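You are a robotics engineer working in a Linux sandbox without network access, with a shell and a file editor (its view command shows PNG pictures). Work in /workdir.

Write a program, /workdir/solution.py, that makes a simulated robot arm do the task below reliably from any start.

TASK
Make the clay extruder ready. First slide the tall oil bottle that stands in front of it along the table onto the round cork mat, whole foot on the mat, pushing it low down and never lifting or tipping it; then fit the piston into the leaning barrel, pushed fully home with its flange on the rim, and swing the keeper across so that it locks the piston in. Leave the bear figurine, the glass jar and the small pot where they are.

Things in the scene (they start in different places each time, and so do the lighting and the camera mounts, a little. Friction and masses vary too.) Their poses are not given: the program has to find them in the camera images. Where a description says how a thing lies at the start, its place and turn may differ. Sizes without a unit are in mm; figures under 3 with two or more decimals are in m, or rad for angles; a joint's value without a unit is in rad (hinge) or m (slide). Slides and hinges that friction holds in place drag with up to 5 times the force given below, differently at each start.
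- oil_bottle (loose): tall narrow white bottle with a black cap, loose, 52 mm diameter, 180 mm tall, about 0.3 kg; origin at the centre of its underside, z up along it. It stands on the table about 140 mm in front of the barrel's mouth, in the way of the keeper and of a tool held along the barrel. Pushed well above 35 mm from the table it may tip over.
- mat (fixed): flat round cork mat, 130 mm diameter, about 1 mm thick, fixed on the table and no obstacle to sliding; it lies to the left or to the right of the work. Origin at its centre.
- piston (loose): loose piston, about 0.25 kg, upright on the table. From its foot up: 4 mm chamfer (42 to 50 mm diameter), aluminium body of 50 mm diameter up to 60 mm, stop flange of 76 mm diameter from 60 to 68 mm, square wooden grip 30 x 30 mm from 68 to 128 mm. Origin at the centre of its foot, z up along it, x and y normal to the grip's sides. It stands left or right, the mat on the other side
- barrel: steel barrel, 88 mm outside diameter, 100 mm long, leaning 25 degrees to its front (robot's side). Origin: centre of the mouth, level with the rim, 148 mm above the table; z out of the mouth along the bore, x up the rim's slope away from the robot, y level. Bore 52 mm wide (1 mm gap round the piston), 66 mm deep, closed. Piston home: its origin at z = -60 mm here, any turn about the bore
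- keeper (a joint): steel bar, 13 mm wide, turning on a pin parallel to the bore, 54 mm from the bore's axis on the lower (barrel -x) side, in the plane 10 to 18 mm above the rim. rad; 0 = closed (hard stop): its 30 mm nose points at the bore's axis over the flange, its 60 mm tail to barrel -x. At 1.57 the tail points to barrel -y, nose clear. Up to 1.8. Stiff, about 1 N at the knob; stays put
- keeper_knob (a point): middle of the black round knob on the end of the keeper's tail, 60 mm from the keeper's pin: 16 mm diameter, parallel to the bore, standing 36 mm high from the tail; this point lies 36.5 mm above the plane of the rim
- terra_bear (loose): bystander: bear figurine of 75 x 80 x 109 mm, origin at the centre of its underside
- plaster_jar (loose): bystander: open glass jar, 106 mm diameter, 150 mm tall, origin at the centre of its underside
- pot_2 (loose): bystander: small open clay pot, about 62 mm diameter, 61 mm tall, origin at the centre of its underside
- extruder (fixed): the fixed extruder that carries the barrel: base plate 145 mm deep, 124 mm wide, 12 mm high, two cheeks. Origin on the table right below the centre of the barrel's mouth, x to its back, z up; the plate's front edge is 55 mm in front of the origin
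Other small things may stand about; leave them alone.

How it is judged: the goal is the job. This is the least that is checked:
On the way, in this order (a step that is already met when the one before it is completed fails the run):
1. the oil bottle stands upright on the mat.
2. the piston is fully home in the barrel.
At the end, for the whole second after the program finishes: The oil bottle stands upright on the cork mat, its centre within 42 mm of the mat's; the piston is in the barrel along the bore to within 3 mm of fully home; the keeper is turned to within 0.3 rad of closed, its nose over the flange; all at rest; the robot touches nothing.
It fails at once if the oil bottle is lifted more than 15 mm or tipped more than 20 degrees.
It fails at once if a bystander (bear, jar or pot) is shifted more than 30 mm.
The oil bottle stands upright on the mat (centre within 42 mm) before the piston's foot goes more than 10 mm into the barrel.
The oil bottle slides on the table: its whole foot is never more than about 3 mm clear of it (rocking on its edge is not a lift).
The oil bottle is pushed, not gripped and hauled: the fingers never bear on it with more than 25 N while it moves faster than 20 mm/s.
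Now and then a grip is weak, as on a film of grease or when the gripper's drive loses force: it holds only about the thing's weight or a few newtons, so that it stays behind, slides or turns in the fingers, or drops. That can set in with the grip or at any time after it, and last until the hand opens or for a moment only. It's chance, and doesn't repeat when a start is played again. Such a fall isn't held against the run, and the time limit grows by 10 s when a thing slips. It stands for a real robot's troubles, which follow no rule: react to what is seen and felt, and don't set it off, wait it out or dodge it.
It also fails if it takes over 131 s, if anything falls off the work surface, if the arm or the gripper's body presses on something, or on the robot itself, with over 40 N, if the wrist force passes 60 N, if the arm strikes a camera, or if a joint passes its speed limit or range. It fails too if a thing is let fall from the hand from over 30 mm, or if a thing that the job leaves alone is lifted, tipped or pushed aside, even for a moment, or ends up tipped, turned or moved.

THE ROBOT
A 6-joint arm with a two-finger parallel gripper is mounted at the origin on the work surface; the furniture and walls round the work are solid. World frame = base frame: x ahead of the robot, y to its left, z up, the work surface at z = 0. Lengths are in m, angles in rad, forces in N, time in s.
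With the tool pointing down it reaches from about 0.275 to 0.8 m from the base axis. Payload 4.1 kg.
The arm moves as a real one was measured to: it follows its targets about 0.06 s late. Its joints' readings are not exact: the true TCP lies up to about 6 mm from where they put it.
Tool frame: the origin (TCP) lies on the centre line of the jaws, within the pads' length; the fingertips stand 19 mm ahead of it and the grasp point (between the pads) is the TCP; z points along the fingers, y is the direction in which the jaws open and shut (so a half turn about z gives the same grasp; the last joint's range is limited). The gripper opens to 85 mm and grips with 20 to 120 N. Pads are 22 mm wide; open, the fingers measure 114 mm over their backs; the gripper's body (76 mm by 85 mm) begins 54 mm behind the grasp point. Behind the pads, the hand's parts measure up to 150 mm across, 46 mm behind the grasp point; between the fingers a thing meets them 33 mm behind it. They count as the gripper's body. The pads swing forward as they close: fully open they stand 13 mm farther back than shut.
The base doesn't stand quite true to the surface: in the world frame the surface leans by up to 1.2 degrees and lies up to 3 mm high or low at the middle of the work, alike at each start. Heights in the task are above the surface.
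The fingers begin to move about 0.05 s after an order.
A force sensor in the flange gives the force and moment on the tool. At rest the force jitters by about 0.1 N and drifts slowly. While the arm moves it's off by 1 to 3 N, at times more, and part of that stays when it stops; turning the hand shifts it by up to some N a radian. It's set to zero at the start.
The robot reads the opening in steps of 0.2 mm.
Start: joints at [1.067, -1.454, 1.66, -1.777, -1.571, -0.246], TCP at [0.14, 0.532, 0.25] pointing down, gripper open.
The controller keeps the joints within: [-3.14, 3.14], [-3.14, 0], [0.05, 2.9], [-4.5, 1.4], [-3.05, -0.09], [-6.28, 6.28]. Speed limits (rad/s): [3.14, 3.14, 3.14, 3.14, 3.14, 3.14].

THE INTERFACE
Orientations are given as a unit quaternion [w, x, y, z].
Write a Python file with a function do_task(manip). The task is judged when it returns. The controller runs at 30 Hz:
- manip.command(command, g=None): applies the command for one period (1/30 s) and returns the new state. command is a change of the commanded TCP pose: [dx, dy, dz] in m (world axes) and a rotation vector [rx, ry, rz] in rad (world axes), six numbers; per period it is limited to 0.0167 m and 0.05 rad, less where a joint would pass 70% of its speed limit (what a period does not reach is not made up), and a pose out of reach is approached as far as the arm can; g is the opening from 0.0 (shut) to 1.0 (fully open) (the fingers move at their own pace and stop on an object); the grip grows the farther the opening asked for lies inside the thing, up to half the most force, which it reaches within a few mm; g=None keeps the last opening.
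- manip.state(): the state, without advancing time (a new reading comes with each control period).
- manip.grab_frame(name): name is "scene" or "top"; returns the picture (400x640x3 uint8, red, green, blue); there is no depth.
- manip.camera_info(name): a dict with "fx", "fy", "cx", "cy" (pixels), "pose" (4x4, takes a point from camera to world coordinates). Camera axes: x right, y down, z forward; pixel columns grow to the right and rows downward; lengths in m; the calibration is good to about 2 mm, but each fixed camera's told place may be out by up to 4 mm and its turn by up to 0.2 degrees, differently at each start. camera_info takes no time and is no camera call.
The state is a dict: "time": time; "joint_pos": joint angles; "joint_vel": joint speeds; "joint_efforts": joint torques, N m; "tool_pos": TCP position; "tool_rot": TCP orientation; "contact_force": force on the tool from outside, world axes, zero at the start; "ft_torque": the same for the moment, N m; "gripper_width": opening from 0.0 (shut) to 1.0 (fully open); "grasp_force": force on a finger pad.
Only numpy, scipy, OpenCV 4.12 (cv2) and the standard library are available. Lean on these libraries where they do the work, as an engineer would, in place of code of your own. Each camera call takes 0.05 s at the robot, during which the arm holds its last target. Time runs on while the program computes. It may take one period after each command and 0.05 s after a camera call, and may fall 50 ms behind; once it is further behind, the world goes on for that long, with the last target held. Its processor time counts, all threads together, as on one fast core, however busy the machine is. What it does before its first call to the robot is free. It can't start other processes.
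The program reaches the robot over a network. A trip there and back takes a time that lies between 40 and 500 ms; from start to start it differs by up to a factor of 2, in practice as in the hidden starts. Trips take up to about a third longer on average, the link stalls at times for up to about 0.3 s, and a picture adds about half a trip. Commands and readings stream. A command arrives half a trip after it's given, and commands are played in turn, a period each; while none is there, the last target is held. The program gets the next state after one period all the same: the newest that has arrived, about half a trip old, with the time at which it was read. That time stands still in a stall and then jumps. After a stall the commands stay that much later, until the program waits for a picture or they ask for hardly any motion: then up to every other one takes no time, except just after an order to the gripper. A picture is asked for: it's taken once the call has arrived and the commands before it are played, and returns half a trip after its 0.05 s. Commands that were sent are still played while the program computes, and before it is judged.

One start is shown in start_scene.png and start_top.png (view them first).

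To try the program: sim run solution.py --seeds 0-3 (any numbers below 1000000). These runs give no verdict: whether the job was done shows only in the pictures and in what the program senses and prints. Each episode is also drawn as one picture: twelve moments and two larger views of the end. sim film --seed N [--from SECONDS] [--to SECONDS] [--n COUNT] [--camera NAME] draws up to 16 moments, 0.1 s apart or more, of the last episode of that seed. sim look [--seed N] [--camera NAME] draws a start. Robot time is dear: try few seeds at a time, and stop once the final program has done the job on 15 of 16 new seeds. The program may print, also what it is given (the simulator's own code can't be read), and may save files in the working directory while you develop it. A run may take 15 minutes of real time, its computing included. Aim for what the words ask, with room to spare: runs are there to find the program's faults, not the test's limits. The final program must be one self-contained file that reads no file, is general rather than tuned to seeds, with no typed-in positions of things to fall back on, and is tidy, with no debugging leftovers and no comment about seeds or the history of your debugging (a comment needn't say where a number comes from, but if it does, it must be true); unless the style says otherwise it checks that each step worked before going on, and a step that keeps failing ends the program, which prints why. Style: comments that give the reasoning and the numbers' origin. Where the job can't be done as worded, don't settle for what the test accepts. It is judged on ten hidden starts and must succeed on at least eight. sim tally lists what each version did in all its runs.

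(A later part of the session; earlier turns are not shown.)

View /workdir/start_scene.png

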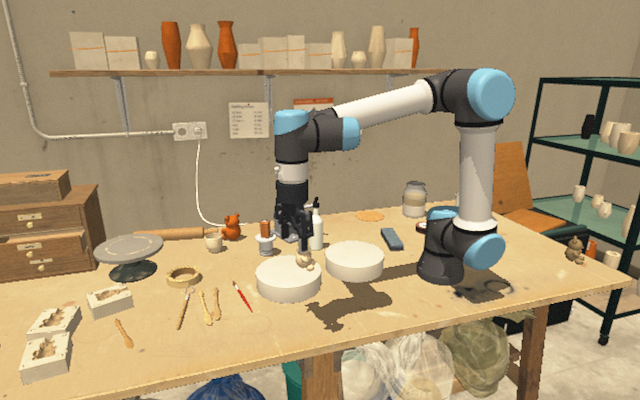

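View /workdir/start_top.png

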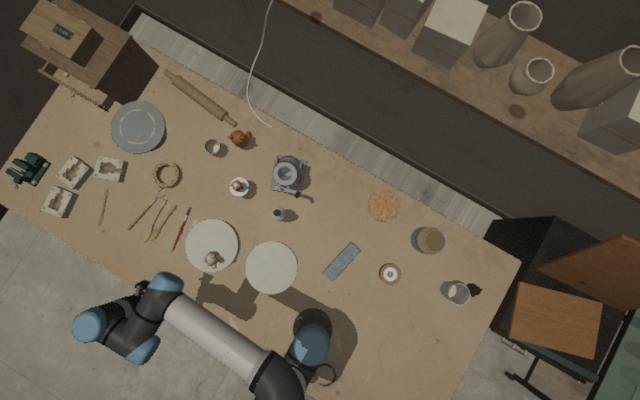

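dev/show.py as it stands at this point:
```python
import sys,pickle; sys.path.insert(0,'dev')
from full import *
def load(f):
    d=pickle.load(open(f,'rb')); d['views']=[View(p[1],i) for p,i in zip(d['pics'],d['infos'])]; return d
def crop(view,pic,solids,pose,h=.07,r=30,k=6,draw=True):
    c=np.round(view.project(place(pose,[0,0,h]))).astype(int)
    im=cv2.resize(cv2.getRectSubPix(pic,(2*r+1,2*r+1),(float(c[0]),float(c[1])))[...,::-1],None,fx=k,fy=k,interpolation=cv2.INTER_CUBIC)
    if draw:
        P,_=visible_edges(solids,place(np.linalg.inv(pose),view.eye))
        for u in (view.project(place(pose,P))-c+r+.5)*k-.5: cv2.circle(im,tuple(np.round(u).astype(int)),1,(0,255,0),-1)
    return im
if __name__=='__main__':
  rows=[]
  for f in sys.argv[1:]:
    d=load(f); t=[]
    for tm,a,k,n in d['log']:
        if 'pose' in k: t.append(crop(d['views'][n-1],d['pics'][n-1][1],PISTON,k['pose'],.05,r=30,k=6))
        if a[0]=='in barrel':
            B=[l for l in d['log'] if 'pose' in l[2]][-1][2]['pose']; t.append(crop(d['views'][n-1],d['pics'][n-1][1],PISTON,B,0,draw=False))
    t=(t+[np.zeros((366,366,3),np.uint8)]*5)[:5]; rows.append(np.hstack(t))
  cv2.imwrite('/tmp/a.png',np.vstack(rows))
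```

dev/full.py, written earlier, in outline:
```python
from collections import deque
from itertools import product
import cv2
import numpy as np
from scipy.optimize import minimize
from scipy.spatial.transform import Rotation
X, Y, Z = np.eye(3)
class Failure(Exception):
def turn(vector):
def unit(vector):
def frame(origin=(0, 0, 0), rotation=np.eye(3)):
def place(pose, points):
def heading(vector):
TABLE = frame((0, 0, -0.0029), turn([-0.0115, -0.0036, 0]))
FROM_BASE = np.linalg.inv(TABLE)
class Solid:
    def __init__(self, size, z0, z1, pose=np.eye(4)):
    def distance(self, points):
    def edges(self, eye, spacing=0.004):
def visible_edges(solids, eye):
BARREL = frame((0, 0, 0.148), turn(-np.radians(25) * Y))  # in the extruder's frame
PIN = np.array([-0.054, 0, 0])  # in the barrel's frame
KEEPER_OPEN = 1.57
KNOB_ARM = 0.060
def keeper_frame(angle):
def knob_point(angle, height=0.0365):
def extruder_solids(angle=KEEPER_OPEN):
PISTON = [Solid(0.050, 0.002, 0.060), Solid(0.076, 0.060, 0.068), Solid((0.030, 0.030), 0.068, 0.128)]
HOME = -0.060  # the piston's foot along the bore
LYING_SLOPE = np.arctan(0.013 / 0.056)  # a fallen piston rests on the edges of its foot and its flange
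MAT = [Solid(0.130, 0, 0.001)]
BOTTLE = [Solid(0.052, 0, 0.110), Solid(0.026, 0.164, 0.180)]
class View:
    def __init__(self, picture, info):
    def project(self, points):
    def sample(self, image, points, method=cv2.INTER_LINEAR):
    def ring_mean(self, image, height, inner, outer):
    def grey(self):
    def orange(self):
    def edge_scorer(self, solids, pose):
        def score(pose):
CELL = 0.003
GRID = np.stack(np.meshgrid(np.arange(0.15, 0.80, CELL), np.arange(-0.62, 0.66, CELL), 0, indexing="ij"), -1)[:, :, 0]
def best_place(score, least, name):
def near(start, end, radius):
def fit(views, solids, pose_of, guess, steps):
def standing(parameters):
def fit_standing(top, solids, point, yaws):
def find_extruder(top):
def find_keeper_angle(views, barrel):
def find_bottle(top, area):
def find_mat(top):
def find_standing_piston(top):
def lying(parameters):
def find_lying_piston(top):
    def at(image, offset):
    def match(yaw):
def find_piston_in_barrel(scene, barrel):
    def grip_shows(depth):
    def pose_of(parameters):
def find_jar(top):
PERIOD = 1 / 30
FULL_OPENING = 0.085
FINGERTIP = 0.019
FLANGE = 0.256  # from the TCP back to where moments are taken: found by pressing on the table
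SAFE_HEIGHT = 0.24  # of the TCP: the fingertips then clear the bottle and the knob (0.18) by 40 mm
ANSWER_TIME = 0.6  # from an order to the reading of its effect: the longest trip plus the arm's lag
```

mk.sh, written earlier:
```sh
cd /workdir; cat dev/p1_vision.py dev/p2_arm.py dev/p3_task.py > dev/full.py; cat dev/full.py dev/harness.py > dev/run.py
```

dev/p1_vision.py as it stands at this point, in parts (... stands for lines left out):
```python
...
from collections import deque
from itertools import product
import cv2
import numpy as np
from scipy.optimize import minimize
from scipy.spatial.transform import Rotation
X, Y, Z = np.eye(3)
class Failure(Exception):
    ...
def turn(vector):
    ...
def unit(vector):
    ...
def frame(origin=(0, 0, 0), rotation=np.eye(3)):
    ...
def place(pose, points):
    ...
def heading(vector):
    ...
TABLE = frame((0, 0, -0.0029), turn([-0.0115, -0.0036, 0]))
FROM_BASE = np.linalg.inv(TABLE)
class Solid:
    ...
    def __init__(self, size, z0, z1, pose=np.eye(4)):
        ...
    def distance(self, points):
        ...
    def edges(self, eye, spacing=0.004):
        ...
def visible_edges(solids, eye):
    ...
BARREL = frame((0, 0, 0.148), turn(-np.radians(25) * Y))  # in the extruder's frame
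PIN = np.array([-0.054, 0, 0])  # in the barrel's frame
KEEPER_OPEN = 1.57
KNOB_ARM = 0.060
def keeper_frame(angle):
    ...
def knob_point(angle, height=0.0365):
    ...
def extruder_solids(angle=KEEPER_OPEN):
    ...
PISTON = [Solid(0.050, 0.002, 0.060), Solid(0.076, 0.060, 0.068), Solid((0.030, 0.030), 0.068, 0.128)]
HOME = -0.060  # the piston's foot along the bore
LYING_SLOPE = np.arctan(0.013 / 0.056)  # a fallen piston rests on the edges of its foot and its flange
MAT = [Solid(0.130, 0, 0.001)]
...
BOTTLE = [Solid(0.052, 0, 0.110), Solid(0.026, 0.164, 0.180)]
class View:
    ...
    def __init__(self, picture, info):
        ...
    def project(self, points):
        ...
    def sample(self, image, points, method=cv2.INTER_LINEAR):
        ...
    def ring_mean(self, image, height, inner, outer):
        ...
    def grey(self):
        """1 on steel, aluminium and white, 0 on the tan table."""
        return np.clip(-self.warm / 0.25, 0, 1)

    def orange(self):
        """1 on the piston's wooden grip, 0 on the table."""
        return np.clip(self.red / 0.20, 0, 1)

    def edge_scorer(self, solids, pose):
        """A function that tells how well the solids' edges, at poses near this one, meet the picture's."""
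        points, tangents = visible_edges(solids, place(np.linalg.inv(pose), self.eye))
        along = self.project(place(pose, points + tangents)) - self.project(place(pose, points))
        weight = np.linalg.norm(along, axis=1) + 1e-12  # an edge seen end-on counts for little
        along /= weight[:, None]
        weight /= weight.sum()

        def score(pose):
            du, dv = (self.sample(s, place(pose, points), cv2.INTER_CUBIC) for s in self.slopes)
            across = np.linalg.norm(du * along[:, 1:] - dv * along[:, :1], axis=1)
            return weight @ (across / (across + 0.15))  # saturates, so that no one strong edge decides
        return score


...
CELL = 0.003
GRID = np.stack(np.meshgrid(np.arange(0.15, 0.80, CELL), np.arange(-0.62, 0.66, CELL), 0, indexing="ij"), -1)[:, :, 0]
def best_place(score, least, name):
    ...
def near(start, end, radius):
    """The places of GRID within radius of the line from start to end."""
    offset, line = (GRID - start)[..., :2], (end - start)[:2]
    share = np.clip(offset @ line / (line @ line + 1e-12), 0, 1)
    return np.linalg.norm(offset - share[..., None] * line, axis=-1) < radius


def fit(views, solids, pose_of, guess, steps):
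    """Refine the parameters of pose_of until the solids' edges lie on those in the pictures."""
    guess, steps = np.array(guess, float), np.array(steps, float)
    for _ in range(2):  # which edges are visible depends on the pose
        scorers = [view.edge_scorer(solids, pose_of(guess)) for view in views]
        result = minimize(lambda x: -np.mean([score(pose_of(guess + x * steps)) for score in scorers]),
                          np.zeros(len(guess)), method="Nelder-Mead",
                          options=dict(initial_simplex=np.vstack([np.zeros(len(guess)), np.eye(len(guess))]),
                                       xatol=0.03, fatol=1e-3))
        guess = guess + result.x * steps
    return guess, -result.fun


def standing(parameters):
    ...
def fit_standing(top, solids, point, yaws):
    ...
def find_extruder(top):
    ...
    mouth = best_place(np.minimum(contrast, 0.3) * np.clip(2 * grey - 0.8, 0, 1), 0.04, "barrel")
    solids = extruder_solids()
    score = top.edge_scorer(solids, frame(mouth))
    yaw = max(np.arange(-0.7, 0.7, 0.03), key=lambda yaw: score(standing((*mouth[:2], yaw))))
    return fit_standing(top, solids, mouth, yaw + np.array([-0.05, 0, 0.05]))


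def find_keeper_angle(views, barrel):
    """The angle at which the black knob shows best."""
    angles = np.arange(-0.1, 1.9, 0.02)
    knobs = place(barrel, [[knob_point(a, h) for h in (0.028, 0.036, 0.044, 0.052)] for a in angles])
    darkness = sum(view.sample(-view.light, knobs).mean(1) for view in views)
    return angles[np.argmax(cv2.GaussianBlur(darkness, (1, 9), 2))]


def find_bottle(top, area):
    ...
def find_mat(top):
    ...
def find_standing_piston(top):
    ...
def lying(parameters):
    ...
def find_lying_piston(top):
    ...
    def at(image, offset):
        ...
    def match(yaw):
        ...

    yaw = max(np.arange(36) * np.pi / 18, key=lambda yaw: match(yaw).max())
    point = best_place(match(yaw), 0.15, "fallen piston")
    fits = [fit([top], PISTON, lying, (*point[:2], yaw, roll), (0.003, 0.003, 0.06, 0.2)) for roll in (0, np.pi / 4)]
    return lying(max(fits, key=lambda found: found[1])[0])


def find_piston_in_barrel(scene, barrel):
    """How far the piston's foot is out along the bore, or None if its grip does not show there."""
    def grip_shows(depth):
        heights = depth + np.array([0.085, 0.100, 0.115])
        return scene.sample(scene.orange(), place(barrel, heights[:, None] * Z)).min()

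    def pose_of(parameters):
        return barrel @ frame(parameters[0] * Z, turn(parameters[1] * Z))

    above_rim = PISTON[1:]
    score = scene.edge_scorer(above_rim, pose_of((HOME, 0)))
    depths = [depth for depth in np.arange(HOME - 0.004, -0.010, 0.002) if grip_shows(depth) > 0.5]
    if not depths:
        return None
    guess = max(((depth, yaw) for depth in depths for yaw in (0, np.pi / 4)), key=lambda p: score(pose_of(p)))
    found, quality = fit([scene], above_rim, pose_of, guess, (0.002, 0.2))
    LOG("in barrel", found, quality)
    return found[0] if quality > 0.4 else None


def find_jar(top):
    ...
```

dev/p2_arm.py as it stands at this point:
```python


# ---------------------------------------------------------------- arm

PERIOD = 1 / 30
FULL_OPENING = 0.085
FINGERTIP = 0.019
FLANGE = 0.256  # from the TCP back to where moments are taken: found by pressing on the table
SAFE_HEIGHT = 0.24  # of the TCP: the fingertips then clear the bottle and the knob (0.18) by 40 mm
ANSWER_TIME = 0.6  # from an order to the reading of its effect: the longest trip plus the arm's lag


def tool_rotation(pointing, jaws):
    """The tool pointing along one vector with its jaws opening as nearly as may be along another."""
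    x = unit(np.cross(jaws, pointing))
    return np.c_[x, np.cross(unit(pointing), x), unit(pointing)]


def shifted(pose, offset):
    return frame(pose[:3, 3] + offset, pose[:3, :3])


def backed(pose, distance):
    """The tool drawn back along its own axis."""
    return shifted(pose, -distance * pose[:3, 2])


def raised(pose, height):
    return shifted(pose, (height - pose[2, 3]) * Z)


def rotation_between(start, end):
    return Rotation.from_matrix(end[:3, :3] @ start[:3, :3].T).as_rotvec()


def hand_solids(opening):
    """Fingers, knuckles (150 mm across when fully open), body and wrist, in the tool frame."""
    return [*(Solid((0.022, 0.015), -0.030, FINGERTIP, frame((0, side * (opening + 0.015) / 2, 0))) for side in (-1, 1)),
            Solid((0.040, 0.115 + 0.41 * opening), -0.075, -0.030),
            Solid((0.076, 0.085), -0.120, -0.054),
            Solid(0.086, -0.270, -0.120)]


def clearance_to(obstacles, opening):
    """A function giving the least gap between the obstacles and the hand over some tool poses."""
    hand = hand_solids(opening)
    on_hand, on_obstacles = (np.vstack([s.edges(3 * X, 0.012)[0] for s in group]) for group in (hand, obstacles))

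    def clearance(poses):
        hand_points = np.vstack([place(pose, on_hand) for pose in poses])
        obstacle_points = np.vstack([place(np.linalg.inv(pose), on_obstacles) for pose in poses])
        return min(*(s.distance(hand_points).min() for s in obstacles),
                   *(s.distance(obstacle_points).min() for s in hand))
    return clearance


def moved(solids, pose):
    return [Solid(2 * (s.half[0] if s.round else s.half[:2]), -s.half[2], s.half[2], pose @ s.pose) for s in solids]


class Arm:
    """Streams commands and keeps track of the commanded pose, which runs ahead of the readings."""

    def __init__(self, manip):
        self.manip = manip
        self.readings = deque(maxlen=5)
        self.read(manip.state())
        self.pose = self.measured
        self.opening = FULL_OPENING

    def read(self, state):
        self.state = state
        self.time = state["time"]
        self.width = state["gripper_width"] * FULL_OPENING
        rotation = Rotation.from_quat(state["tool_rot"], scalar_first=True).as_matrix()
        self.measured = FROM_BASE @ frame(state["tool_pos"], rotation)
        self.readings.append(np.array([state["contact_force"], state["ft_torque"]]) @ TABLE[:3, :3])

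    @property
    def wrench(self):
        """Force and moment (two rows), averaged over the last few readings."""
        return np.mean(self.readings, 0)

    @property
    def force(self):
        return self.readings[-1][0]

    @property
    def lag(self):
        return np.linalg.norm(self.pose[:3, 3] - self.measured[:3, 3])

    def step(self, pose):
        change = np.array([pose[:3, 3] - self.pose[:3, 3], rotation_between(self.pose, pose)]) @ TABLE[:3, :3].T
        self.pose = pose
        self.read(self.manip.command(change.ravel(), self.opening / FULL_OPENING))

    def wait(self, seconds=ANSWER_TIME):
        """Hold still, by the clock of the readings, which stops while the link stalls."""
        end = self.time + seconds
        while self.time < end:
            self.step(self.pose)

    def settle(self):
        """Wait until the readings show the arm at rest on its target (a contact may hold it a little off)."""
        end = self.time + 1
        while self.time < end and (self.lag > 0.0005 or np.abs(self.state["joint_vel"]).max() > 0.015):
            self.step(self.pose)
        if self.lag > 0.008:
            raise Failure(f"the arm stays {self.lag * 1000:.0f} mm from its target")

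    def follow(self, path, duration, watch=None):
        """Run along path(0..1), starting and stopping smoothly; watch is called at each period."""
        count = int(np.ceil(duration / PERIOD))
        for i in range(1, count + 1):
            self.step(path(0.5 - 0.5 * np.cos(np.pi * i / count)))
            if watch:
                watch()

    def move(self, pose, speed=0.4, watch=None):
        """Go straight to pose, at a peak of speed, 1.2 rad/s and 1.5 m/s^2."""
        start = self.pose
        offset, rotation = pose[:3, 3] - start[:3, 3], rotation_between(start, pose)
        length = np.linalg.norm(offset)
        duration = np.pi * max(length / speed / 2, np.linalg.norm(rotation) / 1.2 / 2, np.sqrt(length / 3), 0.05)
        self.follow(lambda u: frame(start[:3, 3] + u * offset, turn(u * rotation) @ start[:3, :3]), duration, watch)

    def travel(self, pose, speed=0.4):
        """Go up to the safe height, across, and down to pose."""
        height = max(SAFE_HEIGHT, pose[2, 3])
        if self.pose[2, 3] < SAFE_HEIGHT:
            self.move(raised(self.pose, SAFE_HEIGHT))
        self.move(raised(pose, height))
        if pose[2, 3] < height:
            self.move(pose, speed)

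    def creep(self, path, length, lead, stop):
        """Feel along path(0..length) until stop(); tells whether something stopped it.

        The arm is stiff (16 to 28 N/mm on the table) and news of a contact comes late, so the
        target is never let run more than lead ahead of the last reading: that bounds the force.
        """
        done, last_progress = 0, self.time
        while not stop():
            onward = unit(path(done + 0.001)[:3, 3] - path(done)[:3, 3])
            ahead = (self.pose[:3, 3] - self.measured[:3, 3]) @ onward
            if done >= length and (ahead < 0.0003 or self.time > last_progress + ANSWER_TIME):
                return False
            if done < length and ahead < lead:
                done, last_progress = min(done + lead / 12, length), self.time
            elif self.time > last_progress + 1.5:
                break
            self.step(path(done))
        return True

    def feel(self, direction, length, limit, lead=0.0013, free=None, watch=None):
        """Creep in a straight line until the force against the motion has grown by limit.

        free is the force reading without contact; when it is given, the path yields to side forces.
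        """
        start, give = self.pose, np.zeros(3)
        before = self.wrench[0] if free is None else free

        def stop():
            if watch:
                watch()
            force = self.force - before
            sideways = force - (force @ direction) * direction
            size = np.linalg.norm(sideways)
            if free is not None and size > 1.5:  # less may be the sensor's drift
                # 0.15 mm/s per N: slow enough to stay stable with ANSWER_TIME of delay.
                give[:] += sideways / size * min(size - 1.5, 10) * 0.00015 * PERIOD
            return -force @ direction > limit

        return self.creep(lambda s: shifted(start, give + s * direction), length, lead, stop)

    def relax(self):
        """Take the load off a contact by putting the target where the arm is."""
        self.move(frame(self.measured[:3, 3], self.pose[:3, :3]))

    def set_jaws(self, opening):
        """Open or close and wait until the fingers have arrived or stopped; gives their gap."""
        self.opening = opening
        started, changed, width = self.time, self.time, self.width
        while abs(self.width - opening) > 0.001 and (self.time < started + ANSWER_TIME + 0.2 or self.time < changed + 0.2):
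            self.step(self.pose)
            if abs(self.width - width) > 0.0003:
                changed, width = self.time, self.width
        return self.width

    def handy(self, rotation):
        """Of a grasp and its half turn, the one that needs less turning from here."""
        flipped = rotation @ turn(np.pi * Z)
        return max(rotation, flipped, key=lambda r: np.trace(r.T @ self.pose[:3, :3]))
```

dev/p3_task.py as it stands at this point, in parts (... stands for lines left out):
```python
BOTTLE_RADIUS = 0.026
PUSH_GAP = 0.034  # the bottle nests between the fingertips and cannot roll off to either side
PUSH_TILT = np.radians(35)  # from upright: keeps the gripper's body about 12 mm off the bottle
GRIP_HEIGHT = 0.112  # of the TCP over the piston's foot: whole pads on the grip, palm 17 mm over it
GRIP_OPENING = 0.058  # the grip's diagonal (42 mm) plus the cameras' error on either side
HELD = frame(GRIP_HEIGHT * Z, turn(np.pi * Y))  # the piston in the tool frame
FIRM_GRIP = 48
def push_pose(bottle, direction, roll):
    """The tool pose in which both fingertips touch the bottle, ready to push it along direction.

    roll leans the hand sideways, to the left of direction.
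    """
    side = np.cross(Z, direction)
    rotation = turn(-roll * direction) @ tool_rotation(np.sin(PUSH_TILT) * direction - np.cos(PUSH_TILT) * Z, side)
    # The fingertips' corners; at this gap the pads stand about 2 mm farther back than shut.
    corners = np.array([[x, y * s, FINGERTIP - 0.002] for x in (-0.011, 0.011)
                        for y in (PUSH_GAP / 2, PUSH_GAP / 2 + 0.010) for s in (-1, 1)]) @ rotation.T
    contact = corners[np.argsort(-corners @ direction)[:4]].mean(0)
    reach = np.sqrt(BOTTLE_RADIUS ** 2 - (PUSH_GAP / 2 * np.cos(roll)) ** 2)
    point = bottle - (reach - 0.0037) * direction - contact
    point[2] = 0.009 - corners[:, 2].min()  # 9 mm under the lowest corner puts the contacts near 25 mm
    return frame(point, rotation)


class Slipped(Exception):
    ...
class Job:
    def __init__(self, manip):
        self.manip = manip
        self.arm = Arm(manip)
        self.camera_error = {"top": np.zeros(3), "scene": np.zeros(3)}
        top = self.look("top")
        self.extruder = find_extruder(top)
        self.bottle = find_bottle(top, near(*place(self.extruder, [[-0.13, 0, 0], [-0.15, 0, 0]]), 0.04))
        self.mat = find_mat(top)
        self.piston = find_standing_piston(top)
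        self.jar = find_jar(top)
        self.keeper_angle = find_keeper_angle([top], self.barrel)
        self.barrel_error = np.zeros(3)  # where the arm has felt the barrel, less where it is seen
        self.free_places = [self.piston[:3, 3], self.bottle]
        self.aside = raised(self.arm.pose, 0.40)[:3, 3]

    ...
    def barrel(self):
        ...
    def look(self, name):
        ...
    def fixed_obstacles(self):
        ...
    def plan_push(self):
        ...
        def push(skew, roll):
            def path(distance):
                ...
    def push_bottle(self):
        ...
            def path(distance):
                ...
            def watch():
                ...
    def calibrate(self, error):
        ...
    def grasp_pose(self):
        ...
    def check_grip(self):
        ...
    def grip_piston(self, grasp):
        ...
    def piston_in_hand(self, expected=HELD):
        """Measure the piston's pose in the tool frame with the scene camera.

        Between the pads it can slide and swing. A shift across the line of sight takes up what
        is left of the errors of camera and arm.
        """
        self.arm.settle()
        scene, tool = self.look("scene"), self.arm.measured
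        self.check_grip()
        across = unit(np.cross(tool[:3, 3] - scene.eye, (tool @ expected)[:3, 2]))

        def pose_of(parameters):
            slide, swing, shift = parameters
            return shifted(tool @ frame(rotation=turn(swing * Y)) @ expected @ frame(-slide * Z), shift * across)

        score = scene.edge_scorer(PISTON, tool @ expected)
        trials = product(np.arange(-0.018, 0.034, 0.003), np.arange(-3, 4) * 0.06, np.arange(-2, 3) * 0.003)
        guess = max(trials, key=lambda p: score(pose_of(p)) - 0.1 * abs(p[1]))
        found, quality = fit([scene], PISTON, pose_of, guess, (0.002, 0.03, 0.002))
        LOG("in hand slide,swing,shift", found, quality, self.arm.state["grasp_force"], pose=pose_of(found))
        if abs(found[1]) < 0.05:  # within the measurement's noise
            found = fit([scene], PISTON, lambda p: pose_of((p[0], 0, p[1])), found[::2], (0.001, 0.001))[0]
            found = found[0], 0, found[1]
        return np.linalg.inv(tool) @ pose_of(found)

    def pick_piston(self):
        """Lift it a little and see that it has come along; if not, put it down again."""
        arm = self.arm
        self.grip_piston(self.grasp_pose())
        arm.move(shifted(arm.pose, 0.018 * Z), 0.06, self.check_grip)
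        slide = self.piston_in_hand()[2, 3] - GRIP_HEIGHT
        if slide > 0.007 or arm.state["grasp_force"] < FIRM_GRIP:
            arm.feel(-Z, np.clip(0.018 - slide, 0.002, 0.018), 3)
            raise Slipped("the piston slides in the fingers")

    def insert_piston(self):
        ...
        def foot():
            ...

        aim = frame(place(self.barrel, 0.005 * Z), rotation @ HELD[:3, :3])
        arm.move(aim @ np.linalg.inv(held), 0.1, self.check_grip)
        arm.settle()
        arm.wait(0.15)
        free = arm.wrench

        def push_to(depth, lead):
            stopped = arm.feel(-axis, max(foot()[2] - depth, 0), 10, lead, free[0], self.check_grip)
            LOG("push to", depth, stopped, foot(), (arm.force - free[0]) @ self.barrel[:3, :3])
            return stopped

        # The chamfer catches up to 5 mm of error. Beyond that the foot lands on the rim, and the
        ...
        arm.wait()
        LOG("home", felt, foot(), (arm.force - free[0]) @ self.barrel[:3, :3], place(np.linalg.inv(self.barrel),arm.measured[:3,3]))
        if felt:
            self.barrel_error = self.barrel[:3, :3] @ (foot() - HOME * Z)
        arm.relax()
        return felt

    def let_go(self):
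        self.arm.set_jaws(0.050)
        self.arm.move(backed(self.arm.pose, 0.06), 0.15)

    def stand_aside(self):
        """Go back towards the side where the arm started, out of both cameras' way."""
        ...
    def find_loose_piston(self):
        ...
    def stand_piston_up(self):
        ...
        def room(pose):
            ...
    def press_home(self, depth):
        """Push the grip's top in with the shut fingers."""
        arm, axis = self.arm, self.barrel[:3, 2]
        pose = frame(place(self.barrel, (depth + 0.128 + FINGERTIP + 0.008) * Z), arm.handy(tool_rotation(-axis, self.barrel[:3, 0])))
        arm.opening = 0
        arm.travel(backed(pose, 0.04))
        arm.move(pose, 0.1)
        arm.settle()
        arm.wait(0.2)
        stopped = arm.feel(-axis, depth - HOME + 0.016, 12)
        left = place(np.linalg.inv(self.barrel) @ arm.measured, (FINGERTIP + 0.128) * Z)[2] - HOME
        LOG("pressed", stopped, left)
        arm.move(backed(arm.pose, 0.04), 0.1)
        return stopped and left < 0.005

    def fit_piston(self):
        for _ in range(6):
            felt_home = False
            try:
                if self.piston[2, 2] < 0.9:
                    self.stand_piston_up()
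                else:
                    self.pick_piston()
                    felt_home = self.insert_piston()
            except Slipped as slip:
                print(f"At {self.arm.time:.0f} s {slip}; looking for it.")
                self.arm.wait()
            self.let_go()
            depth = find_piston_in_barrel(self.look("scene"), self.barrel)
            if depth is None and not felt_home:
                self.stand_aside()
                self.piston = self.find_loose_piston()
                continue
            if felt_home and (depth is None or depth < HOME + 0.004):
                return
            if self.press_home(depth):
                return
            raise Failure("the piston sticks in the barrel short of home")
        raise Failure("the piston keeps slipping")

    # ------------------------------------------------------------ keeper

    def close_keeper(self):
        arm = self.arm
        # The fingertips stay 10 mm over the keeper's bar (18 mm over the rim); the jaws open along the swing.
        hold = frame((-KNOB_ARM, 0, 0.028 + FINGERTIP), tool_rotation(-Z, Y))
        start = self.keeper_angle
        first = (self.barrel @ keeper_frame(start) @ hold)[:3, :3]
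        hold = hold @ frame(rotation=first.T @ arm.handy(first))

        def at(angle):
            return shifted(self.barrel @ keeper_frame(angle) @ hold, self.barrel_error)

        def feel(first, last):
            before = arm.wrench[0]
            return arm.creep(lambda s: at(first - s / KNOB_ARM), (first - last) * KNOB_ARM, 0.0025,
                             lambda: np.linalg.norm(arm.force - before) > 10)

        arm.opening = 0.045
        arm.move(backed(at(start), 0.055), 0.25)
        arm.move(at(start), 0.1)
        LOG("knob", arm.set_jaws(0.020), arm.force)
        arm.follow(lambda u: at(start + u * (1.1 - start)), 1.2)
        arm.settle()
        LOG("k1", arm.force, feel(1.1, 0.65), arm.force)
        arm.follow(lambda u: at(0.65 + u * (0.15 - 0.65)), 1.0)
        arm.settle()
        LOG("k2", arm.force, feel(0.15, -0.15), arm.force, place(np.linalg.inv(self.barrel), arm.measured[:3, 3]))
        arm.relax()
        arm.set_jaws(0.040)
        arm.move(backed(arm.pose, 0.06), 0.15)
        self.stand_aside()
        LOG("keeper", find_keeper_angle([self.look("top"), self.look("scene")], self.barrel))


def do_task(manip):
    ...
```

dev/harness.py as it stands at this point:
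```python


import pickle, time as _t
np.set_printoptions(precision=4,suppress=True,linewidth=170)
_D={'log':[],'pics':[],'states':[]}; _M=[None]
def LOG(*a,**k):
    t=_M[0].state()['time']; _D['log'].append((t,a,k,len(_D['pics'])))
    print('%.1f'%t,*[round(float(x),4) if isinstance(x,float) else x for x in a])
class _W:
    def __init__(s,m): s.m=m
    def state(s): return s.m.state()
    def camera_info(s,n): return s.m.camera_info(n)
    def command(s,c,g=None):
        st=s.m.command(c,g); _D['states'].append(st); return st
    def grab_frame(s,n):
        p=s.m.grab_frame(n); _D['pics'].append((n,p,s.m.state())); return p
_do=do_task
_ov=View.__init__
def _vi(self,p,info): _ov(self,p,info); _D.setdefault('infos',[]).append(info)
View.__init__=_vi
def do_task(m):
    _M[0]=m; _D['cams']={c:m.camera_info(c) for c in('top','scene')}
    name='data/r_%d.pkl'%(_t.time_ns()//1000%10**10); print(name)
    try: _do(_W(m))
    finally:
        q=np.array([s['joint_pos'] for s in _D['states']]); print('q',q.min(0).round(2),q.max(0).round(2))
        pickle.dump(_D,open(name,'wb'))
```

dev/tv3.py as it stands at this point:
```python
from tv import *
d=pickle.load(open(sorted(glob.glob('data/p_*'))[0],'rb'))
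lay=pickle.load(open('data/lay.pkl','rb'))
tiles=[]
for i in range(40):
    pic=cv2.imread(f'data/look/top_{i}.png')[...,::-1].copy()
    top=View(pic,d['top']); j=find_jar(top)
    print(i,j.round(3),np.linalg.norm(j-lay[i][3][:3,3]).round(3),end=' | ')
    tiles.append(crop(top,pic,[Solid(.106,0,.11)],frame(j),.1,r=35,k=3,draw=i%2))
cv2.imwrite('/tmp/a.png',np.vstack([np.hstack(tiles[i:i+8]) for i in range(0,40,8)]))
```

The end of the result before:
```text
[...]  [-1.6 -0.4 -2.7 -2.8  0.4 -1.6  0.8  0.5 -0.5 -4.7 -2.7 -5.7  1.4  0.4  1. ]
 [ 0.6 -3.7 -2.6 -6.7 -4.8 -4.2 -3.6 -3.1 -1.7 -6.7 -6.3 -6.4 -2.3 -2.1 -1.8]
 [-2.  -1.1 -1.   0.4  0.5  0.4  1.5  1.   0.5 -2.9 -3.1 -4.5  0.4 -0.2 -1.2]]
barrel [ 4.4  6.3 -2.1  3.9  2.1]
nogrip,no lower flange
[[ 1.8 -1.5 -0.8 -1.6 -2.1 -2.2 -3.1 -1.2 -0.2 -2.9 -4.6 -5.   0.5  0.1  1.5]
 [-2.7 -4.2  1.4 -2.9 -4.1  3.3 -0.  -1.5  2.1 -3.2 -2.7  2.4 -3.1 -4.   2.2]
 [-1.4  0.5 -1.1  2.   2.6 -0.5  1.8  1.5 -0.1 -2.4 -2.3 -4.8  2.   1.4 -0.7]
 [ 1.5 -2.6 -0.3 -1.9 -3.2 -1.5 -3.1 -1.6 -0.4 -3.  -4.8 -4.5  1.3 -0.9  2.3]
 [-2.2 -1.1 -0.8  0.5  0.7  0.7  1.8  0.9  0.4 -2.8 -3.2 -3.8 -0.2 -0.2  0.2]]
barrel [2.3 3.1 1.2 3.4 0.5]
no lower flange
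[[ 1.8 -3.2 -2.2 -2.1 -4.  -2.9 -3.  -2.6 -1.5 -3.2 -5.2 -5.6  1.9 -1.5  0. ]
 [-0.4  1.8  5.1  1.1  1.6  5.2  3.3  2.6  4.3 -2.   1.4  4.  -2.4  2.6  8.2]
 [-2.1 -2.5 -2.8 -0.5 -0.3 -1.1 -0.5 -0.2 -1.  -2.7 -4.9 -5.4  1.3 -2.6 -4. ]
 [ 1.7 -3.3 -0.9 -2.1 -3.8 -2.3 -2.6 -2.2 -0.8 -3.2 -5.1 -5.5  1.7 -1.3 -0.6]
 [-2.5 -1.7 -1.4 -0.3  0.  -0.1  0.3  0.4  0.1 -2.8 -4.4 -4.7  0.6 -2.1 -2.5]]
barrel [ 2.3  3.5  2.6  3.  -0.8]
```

```bash
cd /workdir; python3 - <<'E'
s=open('dev/p1_vision.py').read()
s=s.replace('''    def edge_scorer(self, solids, pose):
        """A function that tells how well the solids' edges, at poses near this one, meet the picture's."""
        points, tangents = visible_edges(solids, place(np.linalg.inv(pose), self.eye))
''','''    def edge_scorer(self, solids, pose, trusted=None):
        """A function that tells how well the solids' edges, at poses near this one, meet the picture's.

        trusted, if given, picks the edge points to use.
        """
        points, tangents = visible_edges(solids, place(np.linalg.inv(pose), self.eye))
        if trusted:
            points, tangents = points[trusted(points)], tangents[trusted(points)]
''')
s=s.replace("def fit(views, solids, pose_of, guess, steps):","def fit(view, solids, pose_of, guess, steps, trusted=None):").replace("lie on those in the pictures","lie on those in the picture")
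s=s.replace('''        scorers = [view.edge_scorer(solids, pose_of(guess)) for view in views]
        result = minimize(lambda x: -np.mean([score(pose_of(guess + x * steps)) for score in scorers]),
                          np.zeros(len(guess)), method="Nelder-Mead",''','''        score = view.edge_scorer(solids, pose_of(guess), trusted)
        result = minimize(lambda x: -score(pose_of(guess + x * steps)), np.zeros(len(guess)), method="Nelder-Mead",''')
s=s.replace("fit([top]","fit(top").replace("fit([scene]","fit(scene")
s=s.replace('''def find_piston_in_barrel(''','''def side_view_edges(points):
    """The piston's edges that a side view can rely on.

    The fingers cover the upper grip, and the flange's two edges merge, where the upper one is the stronger.
    """
    return (points[:, 2] < 0.092) & (np.abs(points[:, 2] - 0.060) > 0.001)


def find_piston_in_barrel(''')
s=s.replace("score = scene.edge_scorer(above_rim, pose_of((HOME, 0)))","score = scene.edge_scorer(above_rim, pose_of((HOME, 0)), side_view_edges)").replace("guess, (0.002, 0.2))","guess, (0.002, 0.2), side_view_edges)")
s=s.replace('''def find_keeper_angle(views, barrel):''','''def find_keeper_angle(view, barrel):''').replace("darkness = sum(view.sample(-view.light, knobs).mean(1) for view in views)","darkness = view.sample(-view.light, knobs).mean(1)")
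open('dev/p1_vision.py','w').write(s)

s=open('dev/p2_arm.py').read()
s=s.replace("def feel(self, direction, length, limit, lead=0.0013,","def feel(self, direction, length, limit, lead=CAREFUL,")
s=s.replace("ANSWER_TIME = ","CAREFUL = 0.0011  # lead when feeling for a hard stop: at up to 32 N/mm (piston home) that is 35 N\nANSWER_TIME = ",1)
s=s.replace("done + lead / 12","done + lead / 10").replace("The arm is stiff (16 to 28 N/mm on the table) and","The arm is stiff and")
open('dev/p2_arm.py','w').write(s)

s=open('dev/p3_task.py').read()
s=s.replace("fit([scene]","fit(scene").replace("find_keeper_angle([top]","find_keeper_angle(top").replace("reach - 0.0037","reach - 0.003")
a=s.index("        score = scene.edge_scorer(PISTON, tool @ expected)");b=s.index("    def pick_piston")
s=s[:a]+'''        score = scene.edge_scorer(PISTON, tool @ expected, side_view_edges)
        trials = product(np.arange(-6, 12) * 0.003, np.arange(-3, 4) * 0.06, np.arange(-2, 3) * 0.003)
        guess = max(trials, key=lambda p: score(pose_of(p)) - 0.1 * abs(p[1]))
        (slide, swing, shift), quality = fit(scene, PISTON, pose_of, guess, (0.002, 0.03, 0.002), side_view_edges)
        LOG("in hand slide,swing,shift", np.array([slide, swing, shift]), quality, self.arm.state["grasp_force"], pose=pose_of((slide, swing, shift)))
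        # With a sound grip the fit scatters by up to 5 mm and 0.05 rad: less than that is no slip.
        if abs(swing) < 0.07:
            (slide, shift), _ = fit(scene, PISTON, lambda p: pose_of((p[0], 0, p[1])), (slide, shift), (0.001, 0.001),
                                    side_view_edges)
            swing = 0
        return np.linalg.inv(tool) @ pose_of((slide * (not -0.006 < slide < 0.003), swing, shift))

'''+s[b:]
a=s.index("        def push_to(depth, lead)");b=s.index("    def let_go")
s=s[:a]+'''        def push_to(depth, lead=CAREFUL):
            stopped = arm.feel(-axis, max(foot()[2] - depth, 0), 6, lead, free[0], self.check_grip)
            LOG("push to", depth, stopped, foot(), (arm.force - free[0]) @ self.barrel[:3, :3])
            return stopped

        # The chamfer catches up to 5 mm of error. If the foot sticks on it or lands on the rim,
        # the moment tells on which side: hop away from there.
        for _ in range(8):
            if push_to(-0.011, 0.0014):
                arm.wait()
                force, moment = arm.wrench - free
                if force @ axis > 4:
                    moment -= np.cross(arm.measured[:3, :3] @ (held[:3, 3] + FLANGE * Z), force)  # about the foot
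                    LOG("hop", force @ self.barrel[:3, :3], np.cross(axis, moment) / (force @ axis) @ self.barrel[:3, :3])
                    arm.move(shifted(arm.pose, 0.003 * axis), 0.02)
                    arm.move(shifted(arm.pose, -0.003 * unit(np.cross(axis, moment))), 0.02)
                    arm.settle()
                continue
            # With a weak grip the hand may just have slid down a piston that stands on the rim.
            slide = self.piston_in_hand(held)[2, 3] - held[2, 3]
            held = shifted(held, slide * Z * (abs(slide) > 0.005))
            if foot()[2] < -0.008:
                break
        else:
            raise Failure("the piston does not find the bore")

        # A piston still in the fingers cannot have slid by more than 32 mm, so up to there
        # no hard stop can come and the lead may be longer.
        push_to(HOME + 0.032, 0.004)
        for _ in range(4):
            stopped = push_to(HOME - 0.005)
            if foot()[2] < HOME + 0.025:  # near enough to let go of it
                break
            arm.wait()
            arm.move(shifted(arm.measured, 0.002 * axis), 0.02)  # jammed: take up the bore's own direction
            arm.settle()
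        else:
            raise Failure("the piston jams in the bore")
        felt_home = stopped and abs(foot()[2] - HOME) < 0.0035
        LOG("home", felt_home, foot(), place(np.linalg.inv(self.barrel),arm.measured[:3,3]))
        if felt_home:
            self.barrel_error = self.barrel[:3, :3] @ (foot() - HOME * Z)
        arm.relax()
        return felt_home

'''+s[b:]
s=s.replace("depth < HOME + 0.004","depth < HOME + 0.006").replace("stopped = arm.feel(-axis, depth - HOME + 0.016, 12)","stopped = arm.feel(-axis, depth - HOME + 0.016, 10)")
a=s.index("    def close_keeper");b=s.index("def do_task")
s=s[:a]+'''    def swing_keeper(self):
        """Take the knob loosely between the pads and lead it round; tells whether the nose passed the flange."""
        arm = self.arm
        start = min(self.keeper_angle, 1.72)  # so that the closing jaws never force it against the open stop
        # The fingertips stay 10 mm over the bar (18 mm over the rim); the jaws open along the swing.
        hold = frame((-KNOB_ARM, 0, 0.028 + FINGERTIP), tool_rotation(-Z, Y))
        first = (self.barrel @ keeper_frame(start) @ hold)[:3, :3]
        hold = hold @ frame(rotation=first.T @ arm.handy(first))

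        def at(angle):
            return shifted(self.barrel @ keeper_frame(angle) @ hold, self.barrel_error)

        def swing(first, last):
            if first > last:
                arm.follow(lambda u: at(first + u * (last - first)), 0.4 + 1.2 * (first - last))
                arm.settle()

        def feel(first, last):
            """Sideways the arm gives (about 6 N/mm), so a lead of 3.5 mm is safe; friction takes up to 5 N."""
            before = arm.wrench[0]
            return arm.creep(lambda s: at(first - s / KNOB_ARM), max(first - last, 0) * KNOB_ARM, 0.0035,
                             lambda: (before - arm.force) @ unit(at(first - 0.1)[:3, 3] - at(first)[:3, 3]) > 8)

        arm.opening = 0.045
        arm.move(backed(at(start), 0.055), 0.25)
        arm.move(at(start), 0.1)
        arm.set_jaws(0.020)  # the knob's 16 mm and some play
        # The nose reaches the flange's edge near 0.9 rad, and would strike it if the piston were not home.
        swing(start, 1.05)
        blocked = feel(min(start, 1.05), min(start, 0.7))
        LOG("k1", blocked, arm.force)
        if not blocked:
            swing(min(start, 0.7), 0.15)
            LOG("k2", feel(min(start, 0.15), -0.15), arm.force, place(np.linalg.inv(self.barrel), arm.measured[:3, 3]))
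        arm.relax()
        arm.set_jaws(0.040)
        arm.move(backed(arm.pose, 0.09), 0.2)
        return not blocked

    def close_keeper(self):
        for _ in range(3):
            passed = self.swing_keeper()
            self.keeper_angle = find_keeper_angle(self.look("scene"), self.barrel)
            LOG("keeper", self.keeper_angle)
            if self.keeper_angle < 0.15:
                return
            if not passed:
                self.press_home(HOME + 0.006)
        raise Failure("the keeper does not close")


'''+s[b:]
open('dev/p3_task.py','w').write(s)

s=open('dev/harness.py').read()
s=s.replace("        st=s.m.command(c,g);","""        if INJECT is not None:
            n=sum(l[1][0].startswith('in hand') for l in _D['log'])
            if n>=INJECT[0]:
                s.k=getattr(s,'k',0)+1
                if 0<=s.k-INJECT[1]<INJECT[2]: g=0.0315/0.085
        st=s.m.command(c,g);""").replace("import pickle","INJECT=None\nimport pickle")
open('dev/harness.py','w').write(s)
E
sed -i 's/find_keeper_angle(\[\([a-z]*\)\]/find_keeper_angle(\1/' dev/t*.py
sh dev/mk.sh; cat > dev/shelf.py <<'E'
from show import *
import glob
d=pickle.load(open(sorted(glob.glob('data/p_*'))[1],'rb'))
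cv2.imwrite('/tmp/a.png',cv2.resize(np.hstack([d['top0'],d['scene0']])[...,::-1],None,fx=1.5,fy=1.5))
pickle.dump(d,open('/tmp/d.pkl','wb'))
E
python3 dev/shelf.py
sed 's/^INJECT=None/INJECT=(1,38,14)/' dev/run.py > dev/inj.py; sim run dev/inj.py --seeds 7-8
```

View /tmp/a.png

```text
seed 7: ran (43.73 s, 1.11 s of it while the program computed)
  peaks (forces smoothed over 0.04 s; joint_speed as a share of its limit): {'wrist_N': 4.61, 'joint_speed': 0.41}
  printed:
    data/r_5385709376.pkl
    1.0 push plan 0.0259 -0.1745 0.0
    15.4 bottle miss [ 0.0036 -0.003   0.    ] dir [0.2144 0.9768 0.    ] ext [0.6468 0.1357] -0.102 mat [0.5491 0.3691 0.    ] piston [ 0.4449 -0.336 ]
    16.1 scene shift [ 0.0018 -0.0041] 0.5069
    18.2 grip 0.0295 57.6096
    19.7 in hand slide,swing,shift [0.0029 0.0101 0.0011] 0.4617 58.0248
    At 22 s the piston has left the fingers; looking for it.
    29.3 loose [(array([ 0.6195, -0.2803,  0.    ]), array([0., 0., 1.]), np.float64(0.2495851936357406)), (array([ 0.5944, -0.2181,  0.0238]), array([ 0.4326, -0.8728,  0.2261]), np.float64(0.21901771672076112))]
    34.9 grip 0.0157 0.0
    At 35 s the piston has left the fingers; looking for it.
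    Stopped: the arm stays 22 mm from its target
    q [-0.89 -1.88  1.15 -2.76 -1.69 -1.65] [ 1.07 -1.06  2.36 -1.4  -0.97  1.33]
seed 8: stopped at 45.60 s: the arm or the gripper's body pressed on something with over 40 N (arm wrist1 on plaster_bat_1_c0) (45.6 s, 1.41 s of it while the program computed)
  peaks (forces smoothed over 0.04 s; joint_speed as a share of its limit): {'wrist_N': 5.91, 'joint_speed': 0.4}
  printed:
    data/r_5385591713.pkl
    1.1 push plan 0.0147 0.3491 -0.2618
    18.2 bottle miss [-0.0041 -0.004   0.    ] dir [-0.0535 -0.9986  0.    ] ext [0.6122 0.1468] 0.1339 mat [ 0.454  -0.2794  0.    ] piston [0.5371 0.2697]
    19.0 scene shift [0.0014 0.0027] 0.4988
    21.1 grip 0.0292 59.049
    22.8 in hand slide,swing,shift [-0.0007 -0.0234 -0.0016] 0.6183 59.2105
    At 25 s the piston has left the fingers; looking for it.
    31.1 loose [(array([0.4916, 0.2948, 0.    ]), array([0., 0., 1.]), np.float64(0.3296264816070285)), (array([0.5016, 0.2318, 0.0238]), array([-0.0431,  0.9731,  0.2261]), np.float64(0.5804516931589214))]
    32.1 loose [(array([0.4916, 0.2954, 0.    ]), array([0., 0., 1.]), np.float64(0.3290695544642093)), (array([0.5019, 0.2317, 0.0238]), array([-0.034 ,  0.9735,  0.2261]), np.float64(0.5842702348120592))]
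    35.9 grip 0.0355 59.2665
    35.9 stand up [ 0.0061 -0.1735 -0.9848] 0.03 [0.5371 0.2697 0.106 ] [ 0.9195  0.0321 -0.3918] 0.03
    q [-0.55 -1.76  1.29 -4.09 -2.23 -2.25] [ 1.07 -0.91  2.4  -1.4  -1.52  0.13]
seed 7 drawn, picture: /workdir/pics/film_15_7.png
seed 8 drawn, picture: /workdir/pics/film_15_8.png
2 run
```

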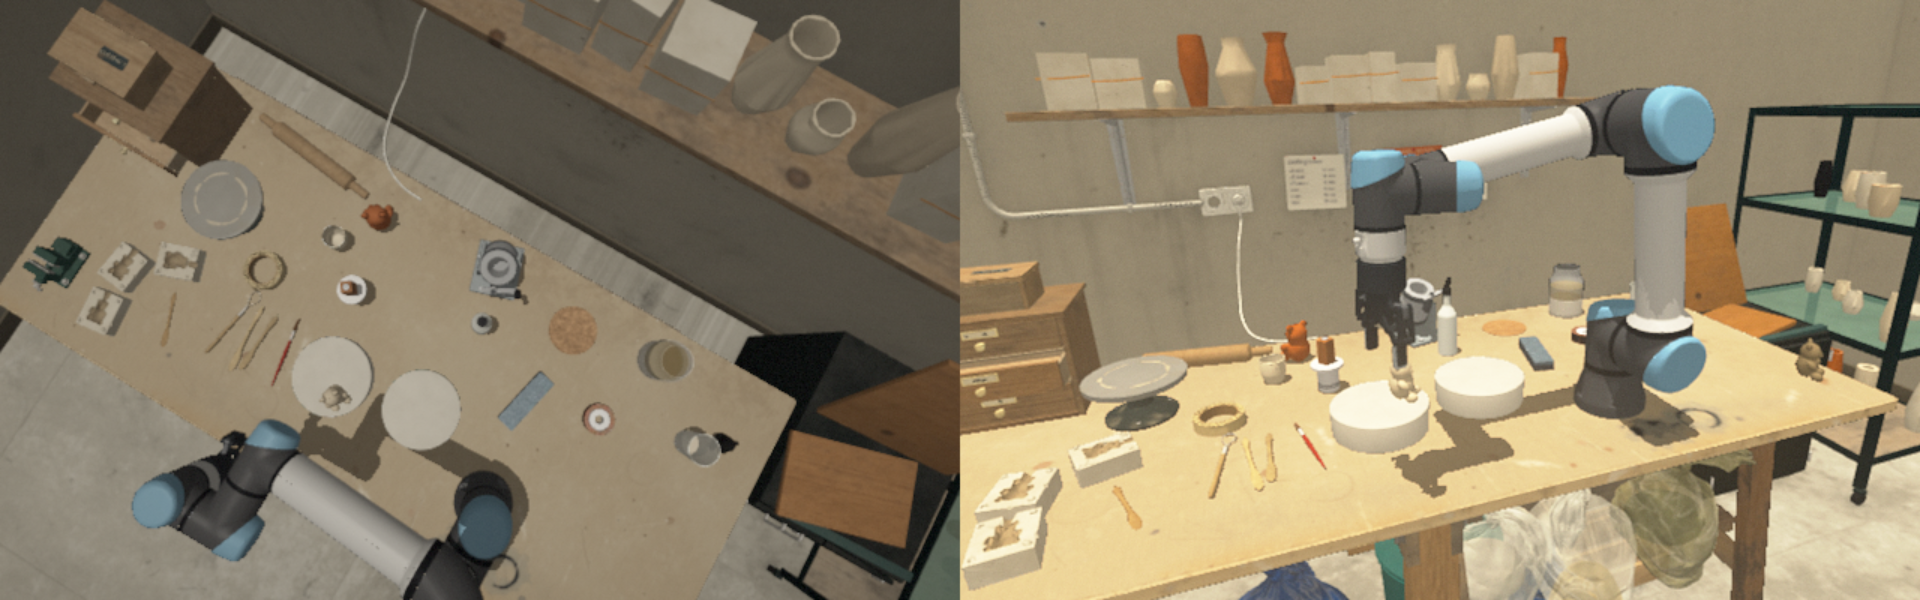

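```bash
cd /workdir; python3 - <<'E'
import sys,pickle;sys.path.insert(0,'dev')
from full import *
d=pickle.load(open('/tmp/d.pkl','rb'))
def ray(c,u,v):
    T=c['pose'];return T[:3,3],T[:3,:3]@np.array([(u/1.5-c['cx'])/c['fx'],(v/1.5-c['cy'])/c['fy'],1])
o,a=ray(d['scene'],1009-960,116);_,b=ray(d['scene'],1590-960,99);n=np.cross(a,b)
for u,v in((420,2),(690,144),(940,275)):
    p,r=ray(d['top'],u,v);print(p+r*((o-p)@n)/(r@n))
for u,v in((140,55),(500,238),(795,402)):
    p,r=ray(d['top'],u,v);print('table edge',p-r*p[2]/r[2])
E
sim film --seed 7 --from 20.6 --to 23.6 --n 12 --camera scene; sim film --seed 8 --from 34 --to 45.6 --n 12
```

View /workdir/pics/film_15_7.png

View /workdir/pics/film_15_8.png

```text
[0.94778264 0.12303854 0.61909043]
[ 0.71065538 -0.30518686  0.6239477 ]
[ 0.50431165 -0.67924001  0.62818681]
table edge [1.20917474 0.96910747 0.        ]
table edge [ 0.69161628 -0.04505517  0.        ]
table edge [ 0.25356653 -0.82894092  0.        ]
picture: /workdir/pics/part_0_7.png
picture: /workdir/pics/part_1_8.png
```

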